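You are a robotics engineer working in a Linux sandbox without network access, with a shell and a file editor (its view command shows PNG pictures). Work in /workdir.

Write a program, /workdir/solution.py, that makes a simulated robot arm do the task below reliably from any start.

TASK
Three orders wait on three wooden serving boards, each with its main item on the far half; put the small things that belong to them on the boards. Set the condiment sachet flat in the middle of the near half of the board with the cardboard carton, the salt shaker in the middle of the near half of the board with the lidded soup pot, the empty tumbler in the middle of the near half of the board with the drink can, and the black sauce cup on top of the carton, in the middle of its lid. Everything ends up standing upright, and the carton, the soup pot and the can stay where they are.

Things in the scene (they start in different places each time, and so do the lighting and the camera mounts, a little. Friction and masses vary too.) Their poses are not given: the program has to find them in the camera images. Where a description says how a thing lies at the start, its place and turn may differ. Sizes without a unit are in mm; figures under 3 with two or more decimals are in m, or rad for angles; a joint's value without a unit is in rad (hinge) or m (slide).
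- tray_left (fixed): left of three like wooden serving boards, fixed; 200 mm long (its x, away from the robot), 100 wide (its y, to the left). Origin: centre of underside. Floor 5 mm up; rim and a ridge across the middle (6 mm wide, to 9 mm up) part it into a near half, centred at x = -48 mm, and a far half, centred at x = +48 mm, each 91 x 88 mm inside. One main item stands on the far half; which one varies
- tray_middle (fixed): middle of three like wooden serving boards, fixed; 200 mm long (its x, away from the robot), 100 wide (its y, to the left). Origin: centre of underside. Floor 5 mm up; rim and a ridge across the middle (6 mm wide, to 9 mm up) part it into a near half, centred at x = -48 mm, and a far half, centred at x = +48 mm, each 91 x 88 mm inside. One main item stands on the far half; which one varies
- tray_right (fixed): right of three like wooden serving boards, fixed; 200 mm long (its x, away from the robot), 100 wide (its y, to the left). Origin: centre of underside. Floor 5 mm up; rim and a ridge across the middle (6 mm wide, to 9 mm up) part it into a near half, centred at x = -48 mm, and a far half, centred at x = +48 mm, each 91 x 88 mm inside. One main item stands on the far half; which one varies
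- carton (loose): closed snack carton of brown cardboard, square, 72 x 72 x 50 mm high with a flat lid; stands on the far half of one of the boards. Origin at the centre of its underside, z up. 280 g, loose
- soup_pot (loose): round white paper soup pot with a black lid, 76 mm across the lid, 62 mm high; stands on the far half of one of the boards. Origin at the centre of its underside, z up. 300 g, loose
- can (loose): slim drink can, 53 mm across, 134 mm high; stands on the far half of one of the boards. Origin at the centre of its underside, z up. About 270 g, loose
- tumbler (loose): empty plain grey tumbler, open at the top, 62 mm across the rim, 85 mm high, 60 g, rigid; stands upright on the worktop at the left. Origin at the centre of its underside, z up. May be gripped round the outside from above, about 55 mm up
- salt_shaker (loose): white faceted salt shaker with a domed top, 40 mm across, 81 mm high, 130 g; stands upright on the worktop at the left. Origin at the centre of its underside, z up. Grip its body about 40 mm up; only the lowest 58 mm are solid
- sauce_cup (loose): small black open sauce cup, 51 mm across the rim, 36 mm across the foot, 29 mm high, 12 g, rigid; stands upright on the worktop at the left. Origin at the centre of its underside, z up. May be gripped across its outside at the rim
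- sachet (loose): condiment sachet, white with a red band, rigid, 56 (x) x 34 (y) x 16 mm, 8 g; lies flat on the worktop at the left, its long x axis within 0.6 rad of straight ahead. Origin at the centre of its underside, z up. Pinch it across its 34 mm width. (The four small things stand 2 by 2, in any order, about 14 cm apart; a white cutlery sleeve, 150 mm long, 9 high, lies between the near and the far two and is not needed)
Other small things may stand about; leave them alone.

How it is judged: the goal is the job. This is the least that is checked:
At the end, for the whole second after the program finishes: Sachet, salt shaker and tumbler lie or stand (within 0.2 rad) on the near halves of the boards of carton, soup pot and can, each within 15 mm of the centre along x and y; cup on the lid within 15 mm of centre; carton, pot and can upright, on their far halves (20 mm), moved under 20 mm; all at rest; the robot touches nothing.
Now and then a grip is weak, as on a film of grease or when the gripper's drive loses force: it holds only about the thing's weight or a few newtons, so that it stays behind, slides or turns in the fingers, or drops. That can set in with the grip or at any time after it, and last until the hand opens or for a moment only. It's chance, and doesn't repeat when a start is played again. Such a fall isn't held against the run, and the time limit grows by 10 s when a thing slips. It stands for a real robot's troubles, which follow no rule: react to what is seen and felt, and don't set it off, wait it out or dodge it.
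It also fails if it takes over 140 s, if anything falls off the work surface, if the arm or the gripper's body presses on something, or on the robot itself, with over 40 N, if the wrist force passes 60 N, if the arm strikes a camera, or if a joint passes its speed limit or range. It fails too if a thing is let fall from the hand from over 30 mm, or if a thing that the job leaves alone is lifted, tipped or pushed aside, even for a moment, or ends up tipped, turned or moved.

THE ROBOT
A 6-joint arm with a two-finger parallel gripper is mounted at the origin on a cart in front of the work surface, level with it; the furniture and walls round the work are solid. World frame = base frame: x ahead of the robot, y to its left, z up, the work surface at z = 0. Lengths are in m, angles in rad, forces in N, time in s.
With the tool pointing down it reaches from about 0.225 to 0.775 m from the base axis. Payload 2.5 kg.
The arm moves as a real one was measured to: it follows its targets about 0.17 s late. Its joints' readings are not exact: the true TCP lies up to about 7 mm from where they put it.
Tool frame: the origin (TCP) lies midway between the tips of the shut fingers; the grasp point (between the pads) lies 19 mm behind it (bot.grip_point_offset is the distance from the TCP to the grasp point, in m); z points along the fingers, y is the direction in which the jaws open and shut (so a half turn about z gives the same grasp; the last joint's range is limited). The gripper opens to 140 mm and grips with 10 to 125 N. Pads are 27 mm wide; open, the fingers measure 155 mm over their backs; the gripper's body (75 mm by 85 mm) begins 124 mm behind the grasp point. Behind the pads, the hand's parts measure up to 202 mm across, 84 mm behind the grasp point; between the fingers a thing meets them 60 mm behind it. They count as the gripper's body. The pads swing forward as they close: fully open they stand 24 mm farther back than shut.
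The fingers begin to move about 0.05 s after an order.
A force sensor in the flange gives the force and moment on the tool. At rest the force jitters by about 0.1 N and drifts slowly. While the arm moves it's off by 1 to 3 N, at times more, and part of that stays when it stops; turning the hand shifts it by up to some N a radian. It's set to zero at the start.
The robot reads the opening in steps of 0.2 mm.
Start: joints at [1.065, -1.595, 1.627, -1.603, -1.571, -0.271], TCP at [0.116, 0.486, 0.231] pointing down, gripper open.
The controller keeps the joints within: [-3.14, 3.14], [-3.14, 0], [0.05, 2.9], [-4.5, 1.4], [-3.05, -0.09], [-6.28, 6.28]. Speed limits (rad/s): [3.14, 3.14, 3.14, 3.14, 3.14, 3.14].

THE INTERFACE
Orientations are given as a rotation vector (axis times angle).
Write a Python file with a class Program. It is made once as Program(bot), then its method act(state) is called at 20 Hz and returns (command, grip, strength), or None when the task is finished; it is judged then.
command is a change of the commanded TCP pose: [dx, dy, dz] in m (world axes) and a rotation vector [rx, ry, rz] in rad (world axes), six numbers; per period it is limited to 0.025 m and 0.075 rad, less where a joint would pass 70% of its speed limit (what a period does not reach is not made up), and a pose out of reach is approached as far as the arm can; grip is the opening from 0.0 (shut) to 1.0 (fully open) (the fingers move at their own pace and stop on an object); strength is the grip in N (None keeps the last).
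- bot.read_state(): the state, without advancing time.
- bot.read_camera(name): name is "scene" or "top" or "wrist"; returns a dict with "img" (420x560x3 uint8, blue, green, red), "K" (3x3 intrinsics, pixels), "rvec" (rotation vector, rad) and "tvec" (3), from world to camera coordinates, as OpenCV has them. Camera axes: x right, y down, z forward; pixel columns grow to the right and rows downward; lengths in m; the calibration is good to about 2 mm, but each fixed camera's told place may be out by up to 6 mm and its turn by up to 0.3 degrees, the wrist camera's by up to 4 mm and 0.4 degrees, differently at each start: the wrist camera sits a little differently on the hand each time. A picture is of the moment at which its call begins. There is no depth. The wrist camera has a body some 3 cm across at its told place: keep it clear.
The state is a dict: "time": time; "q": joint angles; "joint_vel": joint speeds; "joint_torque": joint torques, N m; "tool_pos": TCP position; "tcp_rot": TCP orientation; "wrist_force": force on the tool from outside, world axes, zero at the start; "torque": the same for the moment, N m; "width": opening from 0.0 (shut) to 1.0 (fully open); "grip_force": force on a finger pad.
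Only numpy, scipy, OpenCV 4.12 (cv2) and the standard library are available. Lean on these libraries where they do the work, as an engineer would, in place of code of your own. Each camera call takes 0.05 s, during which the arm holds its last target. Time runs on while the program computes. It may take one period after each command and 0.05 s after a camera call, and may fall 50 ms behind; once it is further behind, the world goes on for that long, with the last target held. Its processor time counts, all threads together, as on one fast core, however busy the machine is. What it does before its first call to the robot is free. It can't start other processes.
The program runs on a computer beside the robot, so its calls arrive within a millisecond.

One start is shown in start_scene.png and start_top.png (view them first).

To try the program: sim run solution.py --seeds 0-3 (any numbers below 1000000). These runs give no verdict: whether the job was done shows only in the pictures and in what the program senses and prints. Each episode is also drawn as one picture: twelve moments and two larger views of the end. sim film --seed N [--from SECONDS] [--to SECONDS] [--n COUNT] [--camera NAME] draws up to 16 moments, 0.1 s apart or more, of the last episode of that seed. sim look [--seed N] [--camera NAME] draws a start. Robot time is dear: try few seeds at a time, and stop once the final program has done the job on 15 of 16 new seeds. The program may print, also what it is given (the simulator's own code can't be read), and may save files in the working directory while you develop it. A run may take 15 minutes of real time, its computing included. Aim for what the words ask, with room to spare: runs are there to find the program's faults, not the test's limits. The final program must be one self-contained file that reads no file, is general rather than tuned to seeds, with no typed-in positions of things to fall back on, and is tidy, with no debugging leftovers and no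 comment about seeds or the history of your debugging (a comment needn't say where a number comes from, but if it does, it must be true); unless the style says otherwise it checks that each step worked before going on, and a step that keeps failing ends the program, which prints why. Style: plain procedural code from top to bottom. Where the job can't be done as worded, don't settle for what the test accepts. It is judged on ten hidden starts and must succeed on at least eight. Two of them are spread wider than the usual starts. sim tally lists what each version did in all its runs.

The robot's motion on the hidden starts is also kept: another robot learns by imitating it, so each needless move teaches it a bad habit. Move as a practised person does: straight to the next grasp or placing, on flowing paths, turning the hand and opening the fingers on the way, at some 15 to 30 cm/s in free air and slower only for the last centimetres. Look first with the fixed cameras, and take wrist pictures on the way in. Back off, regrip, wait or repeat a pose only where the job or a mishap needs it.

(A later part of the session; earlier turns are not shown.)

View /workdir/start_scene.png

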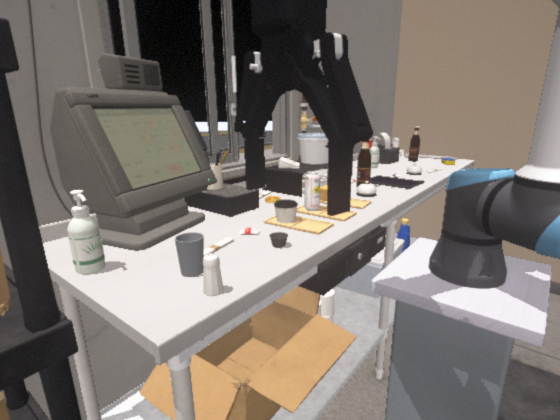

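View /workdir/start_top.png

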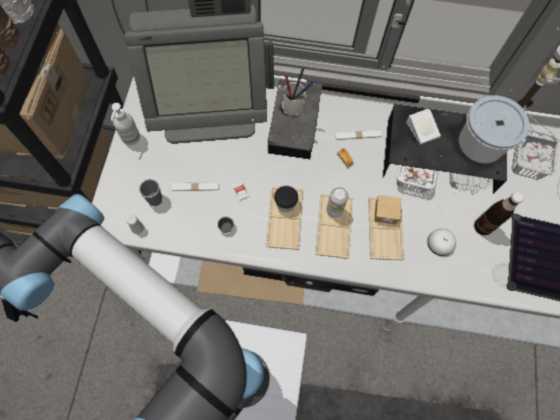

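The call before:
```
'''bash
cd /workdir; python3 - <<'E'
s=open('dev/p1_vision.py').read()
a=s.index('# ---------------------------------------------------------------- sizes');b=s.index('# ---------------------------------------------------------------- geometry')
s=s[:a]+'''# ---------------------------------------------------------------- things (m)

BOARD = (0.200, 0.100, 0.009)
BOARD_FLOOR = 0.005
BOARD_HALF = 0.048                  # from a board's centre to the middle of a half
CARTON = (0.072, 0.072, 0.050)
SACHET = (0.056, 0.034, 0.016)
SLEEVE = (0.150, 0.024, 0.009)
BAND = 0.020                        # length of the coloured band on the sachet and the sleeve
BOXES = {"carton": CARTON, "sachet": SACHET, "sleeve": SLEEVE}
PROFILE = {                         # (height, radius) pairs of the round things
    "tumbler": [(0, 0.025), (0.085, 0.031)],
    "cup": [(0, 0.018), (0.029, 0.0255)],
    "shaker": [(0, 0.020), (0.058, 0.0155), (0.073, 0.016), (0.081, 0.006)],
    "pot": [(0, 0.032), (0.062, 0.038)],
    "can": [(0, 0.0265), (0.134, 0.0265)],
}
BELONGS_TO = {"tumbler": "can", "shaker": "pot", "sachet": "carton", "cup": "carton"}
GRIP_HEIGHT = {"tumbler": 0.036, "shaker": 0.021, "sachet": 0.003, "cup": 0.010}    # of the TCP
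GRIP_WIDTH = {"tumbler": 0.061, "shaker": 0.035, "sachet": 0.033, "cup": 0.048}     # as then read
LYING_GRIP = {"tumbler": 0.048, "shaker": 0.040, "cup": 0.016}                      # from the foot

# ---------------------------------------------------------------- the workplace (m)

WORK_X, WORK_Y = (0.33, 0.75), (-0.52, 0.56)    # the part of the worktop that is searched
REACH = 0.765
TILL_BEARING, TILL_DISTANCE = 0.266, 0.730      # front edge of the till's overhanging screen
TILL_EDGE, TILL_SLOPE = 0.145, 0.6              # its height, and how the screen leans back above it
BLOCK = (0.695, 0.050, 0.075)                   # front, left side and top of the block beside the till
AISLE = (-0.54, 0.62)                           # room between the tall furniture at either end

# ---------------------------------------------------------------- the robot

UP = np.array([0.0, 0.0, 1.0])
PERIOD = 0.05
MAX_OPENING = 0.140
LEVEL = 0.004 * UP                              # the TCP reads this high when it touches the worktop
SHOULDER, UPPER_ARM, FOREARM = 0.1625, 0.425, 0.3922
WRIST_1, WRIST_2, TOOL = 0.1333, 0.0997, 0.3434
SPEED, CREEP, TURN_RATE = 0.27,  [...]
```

View /workdir/m.png

```text
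 0 sh[0.582 0.253] | sha y 0.41 o60 r 20 h23,7 | tum y 0.47 o82 r 34 h13,9 | sac y-0.22 o54 r 81 h11,13 | cup y 0.34 o71 r 64 h12,11 T26 cpu0.07
 1 sh[0.606 0.332] | tum y 0.13 o82 r  9 h23,14 | sha y 0.25 o60 r 19 h13,7 | sac y-0.24 o54 r 33 h11,13 | cup y 0.11 o71 r 19 h12,11 T23 cpu0.06
 2 sh[0.453 0.147] | sha y 0.16 o60 r 33 h23,7 | tum y 0.33 o82 r 42 h13,9 | sac y 0.27 o54 r 45 h11,6 | cup y-0.05 o71 r  4 h7,11 T23 cpu0.02
 3 sh[0.48  0.221] | sha y-0.02 o60 r 20 h23,7 | tum y 0.26 o82 r 16 h13,9 | sac y 0.51 o54 r 50 h12,13 | cup y 0.32 o71 r 88 h12,14 T23 cpu0.05
 4 sh[0.498 0.461] | sha y 0.30 o60 r 55 h23,7 | tum y-0.09 o82 r 17 h18,9 | sac y 0.50 o54 r 51 h11,13 | cup y 0.03 o71 r 41 h7,11 T22 cpu0.06
 5 sh[0.474 0.112] | tum y 0.04 o82 r 37 h23,14 | sha y 0.03 o60 r 58 h13,7 | sac y-0.30 o54 r 40 h11,6 | cup y 0.33 o71 r 56 h7,14 T27 cpu0.05
 6 sh[0.51  0.283] | sha y 1.16 o60 r 20 h23,7 | tum y 0.30 o82 r 54 h13,9 | sac y-0.01 o54 r 21 h11,6 | cup y 0.28 o71 r 66 h7,11 T21 cpu0.02
 7 sh[0.555 0.147] | tum y 0.28 o82 r 27 h23,9 | sha y 0.11 o60 r 59 h13,10 | sac y 0.32 o54 r 55 h11,6 | cup y 0.21 o71 r 43 h7,11 T23 cpu0.02
 8 sh[0.507 0.29 ] | tum y 0.19 o82 r 36 h23,9 | sha y 0.47 o60 r 20 h13,7 | sac y 0.48 o54 r 89 h11,6 | cup y 0.24 o71 r 63 h7,11 T22 cpu0.02
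 9 sh[0.507 0.329] | tum y 0.25 o82 r  6 h23,14 | sha y 0.38 o60 r 22 h13,7 | sac y-0.10 o54 r 16 h11,6 | cup y 0.40 o71 r 57 h7,11 T23 cpu0.04
10 sh[0.576 0.224] | tum y 0.09 o82 r 33 h23,9 | sha y 0.17 o60 r 22 h13,7 | sac y 0.55 o54 r 40 h11,13 | cup y 0.24 o71 r 37 h12,14 T25 cpu0.06
11 sh[0.48  0.266] | sha y 0.21 o60 r 75 h23,7 | tum y 0.35 o82 r 75 h13,9 | sac y-0.30 o54 r -4 h11,6 | cup y 0.26 o71 r 71 h7,11 T24 cpu0.03
12 sh[0.357 0.289] | sha y 0.28 o60 r 59 h23,7 | tum y 0.28 o82 r 83 h13,9 | sac y-0.30 o54 r 50 h12,6 | cup y 0.17 o71 r 57 h7,14 T25 cpu0.05
13 sh[0.645 0.242] | tum y 0.17 o82 r 47 h23,9 | sha y-0.04 o60 r  5 h13,7 | sac y 0.47 o54 r 33 h11,13 | cup y 0.15 o71 r 37 h12,11 T23 cpu0.05
14 sh[0.588 0.298] | tum y 0.13 o82 r 29 h23,9 | sha y 0.27 o60 r 30 h13,7 | sac y-0.34 o54 r 71 h11,6 | cup y 0.40 o71 r 58 h7,11 T25 cpu0.02
15 sh[0.534 0.24 ] | tum y 0.18 o82 r 60 h23,9 | sha y 0.17 o60 r 30 h13,7 | sac y-0.27 o54 r 66 h11,6 | cup y 0.23 o71 r 35 h7,11 T20 cpu0.02
16 sh[0.429 0.476] | tum y 0.10 o82 r 28 h23,9 | sha y 0.34 o60 r 43 h13,7 | sac y 0.04 o54 r 25 h11,13 | cup y 0.19 o71 r  8 h12,14 T26 cpu0.06
17 sh[0.531 0.399] | sha y 0.29 o60 r 41 h23,7 | tum y 0.21 o82 r 52 h13,11 | sac y-0.07 o54 r 71 h11,6 | cup y 0.20 o71 r 34 h7,11 T22 cpu0.02
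18 sh[0.429 0.454] | tum y 0.14 o82 r 57 h23,9 | sha y 0.36 o60 r 22 h13,7 | sac y-0.38 o54 r 30 h11,13 | cup y 1.02 o71 r 15 h7,14 T26 cpu0.05
19 sh[0.477 0.173] | tum y 0.16 o82 r 34 h23,14 | sha y 0.40 o60 r 12 h13,7 | sac y 0.26 o54 r 70 h11,6 FAIL cup there is no room for the hand round the cup T16 cpu0.03
20 sh[0.543 0.288] | tum y 0.35 o82 r 34 h23,9 | sha y 0.29 o60 r 29 h13,7 | sac y-0.12 o54 r 32 h11,13 | cup y-0.03 o71 r  6 h10,11 T25 cpu0.04
21 sh[0.495 0.202] | sha y-0.11 o60 r 20 h23,7 | tum y 0.24 o82 r 25 h13,9 | sac y-0.77 o54 r 59 h12,13 | cup y 0.38 o71 r 60 h12,14 T25 cpu0.07
22 sh[0.378 0.183] | sha y 0.25 o60 r 64 h23,7 | tum y 0.43 o82 r 34 h13,9 | sac y 0.03 o54 r 21 h11,13 | cup y 0.17 o71 r 52 h10,11 T26 cpu0.08
23 sh[0.375 0.318] | sha y 0.30 o60 r 42 h23,7 | tum y 0.30 o82 r 34 h13,9 | sac y-0.70 o54 r -4 h11,6 | cup y 0.22 o71 r 51 h7,11 T22 cpu0.02
24 sh[0.576 0.263] | tum y 0.39 o82 r 66 h23,9 | sha y 0.23 o60 r 60 h13,7 | sac y-0.63 o54 r 19 h11,13 | cup y 0.42 o71 r 56 h12,14 T27 cpu0.08
25 sh[0.432 0.411] | sha y 0.36 o60 r 25 h23,10 | tum y 0.35 o82 r 37 h13,9 | sac y-0.84 o54 r  4 h11,6 | cup y 0.23 o71 r 29 h7,11 T22 cpu0.03
26 sh[0.357 0.297] | sha y 0.34 o60 r 72 h23,7 | tum y 0.13 o82 r 20 h13,9 | sac y-0.81 o54 r 37 h11,13 | cup y 0.18 o71 r 45 h7,11 T22 cpu0.07
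27 sh[0.369 0.461] | sha y 0.45 o60 r 78 h23,7 | tum y 0.10 o82 r 35 h13,9 | sac y-0.38 o54 r 33 h11,6 | cup y 0.31 o71 r 70 h12,14 T25 cpu0.07
28 sh[0.519 0.165] | sha y 0.51 o60 r 20 h23,7 | tum y 0.18 o82 r101 h13,9 | sac y-0.60 o54 r 23 h12,13 | cup y 0.35 o71 r 88 h12,14 T24 cpu0.06
29 sh[0.369 0.289] | sha y 0.31 o60 r 41 h23,7 | tum y 0.37 o82 r 34 h13,9 | sac y-0.19 o54 r 35 h11,6 | cup y 0.28 o71 r 42 h12,14 T23 cpu0.06
30 sh[0.378 0.372] | sha y 0.38 o60 r 73 h23,7 | tum y 0.31 o82 r 34 h13,9 | sac y 0.46 o54 r 26 h11,13 | cup y 0.28 o71 r 75 h7,14 T25 cpu0.07
31 sh[0.579 0.412] | sha y 0.12 o60 r 20 h23,7 | tum y 0.29 o82 r 72 h13,9 | sac y 0.20 o54 r 79 h11,6 | cup y 0.21 o71 r 42 h7,11 T22 cpu0.02
32 sh[0.648 0.119] | tum y 0.22 o82 r 48 h23,9 | sha y 0.08 o60 r 23 h13,8 | sac y-0.12 o54 r 42 h11,13 | cup y 0.37 o71 r 77 h12,14 T25 cpu0.07
33 sh[0.414 0.152] | tum y 0.23 o82 r 34 h23,11 | sha y 0.15 o60 r 74 h13,7 FAIL sachet there is no room for the hand round the sachet | cup y 0.25 o71 r 43 h11,11 T16 cpu0.02
34 sh[0.546 0.391] | sha y 0.22 o60 r 20 h23,7 | tum y 0.41 o82 r 60 h13,9 | sac y 0.43 o54 r  8 h11,13 FAIL cup there is no room for the hand round the cup T18 cpu0.05
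35 sh[0.363 0.354] | tum y 0.38 o82 r 42 h23,9 | sha y 0.42 o60 r 47 h13,7 | sac y 0.20 o54 r 38 h11,13 | cup y 0.34 o71 r 65 h12,14 T24 cpu0.05
36 sh[0.504 0.376] | tum y 0.05 o82 r 14 h23,9 | sha y 0.29 o60 r 27 h13,7 | sac y-0.71 o54 r 16 h11,6 | cup y 0.30 o71 r 78 h7,11 T22 cpu0.03
37 sh[0.432 0.386] | sha y 0.38 o60 r 35 h23,7 | tum y 0.38 o82 r 67 h13,9 | sac y 0.24 o54 r 10 h11,13 | cup y 0.24 o71 r 63 h12,14 T26 cpu0.08
38 sh[0.483 0.246] | sha y 0.22 o60 r 22 h23,7 | tum y 0.19 o82 r 37 h13,9 | sac y 0.29 o54 r 71 h12,13 | cup y 0.32 o71 r 78 h7,14 T25 cpu0.06
39 sh[0.42  0.284] | sha y 0.29 o60 r 31 h23,7 | tum y 0.22 o82 r 34 h13,9 | sac y-0.27 o54 r 38 h11,6 FAIL cup there is no room for the hand round the cup T17 cpu0.03
40 sh[0.45  0.461] | sha y 0.30 o60 r 34 h23,10 | tum y 0.19 o82 r 46 h13,9 | sac y 0.11 o54 r 87 h11,6 | cup y-0.08 o71 r 17 h7,11 T21 cpu0.03
41 sh[0.483 0.355] | sha y 0.68 o60 r 19 h23,7 | tum y 0.39 o82 r 50 h13,9 | sac y-0.05 o54 r 36 h11,13 | cup y 0.37 o71 r 84 h12,14 T25 cpu0.05
42 sh[0.588 0.245] | tum y 0.42 o82 r 51 h23,9 | sha y 0.10 o60 r 20 h13,7 | sac y-0.28 o54 r 18 h11,13 | cup y 0.40 o71 r 84 h12,14 T24 cpu0.07
43 sh[0.582 0.412] | sha y 0.27 o60 r 21 h23,7 | tum y 0.15 o82 r 34 h13,9 | sac y-0.08 o54 r  8 h11,13 | cup y 0.39 o71 r 55 h12,14 T25 cpu0.06
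44 sh[0.507 0.274] | sha y 0.30 o60 r 56 h23,7 | tum y 0.38 o82 r 52 h13,9 | sac y 0.67 o54 r 64 h11,13 | cup y 0.45 o71 r 52 h12,11 T26 cpu0.07
45 sh[0.432 0.191] | sha y 0.12 o60 r 20 h23,7 | tum y 0.20 o82 r 27 h13,9 | sac y-0.65 o54 r  9 h11,13 | cup y 0.36 o71 r 37 h7,14 T24 cpu0.07
46 sh[0.522 0.259] | tum y 0.39 o82 r 37 h23,9 | sha y 0.21 o60 r 10 h13,8 | sac y-0.54 o54 r  4 h11,13 | cup y 0.19 o71 r 58 h12,11 T24 cpu0.06
47 sh[0.552 0.27 ] | tum y 0.24 o82 r 26 h23,11 | sha y 0.20 o60 r 25 h13,7 | sac y 0.48 o54 r 38 h11,6 | cup y 0.22 o71 r 29 h7,14 T21 cpu0.04
[ WARN:0@0.489] global loadsave.cpp:1063 imwrite_ Unsupported depth image for selected encoder is fallbacked to CV_8U.
```

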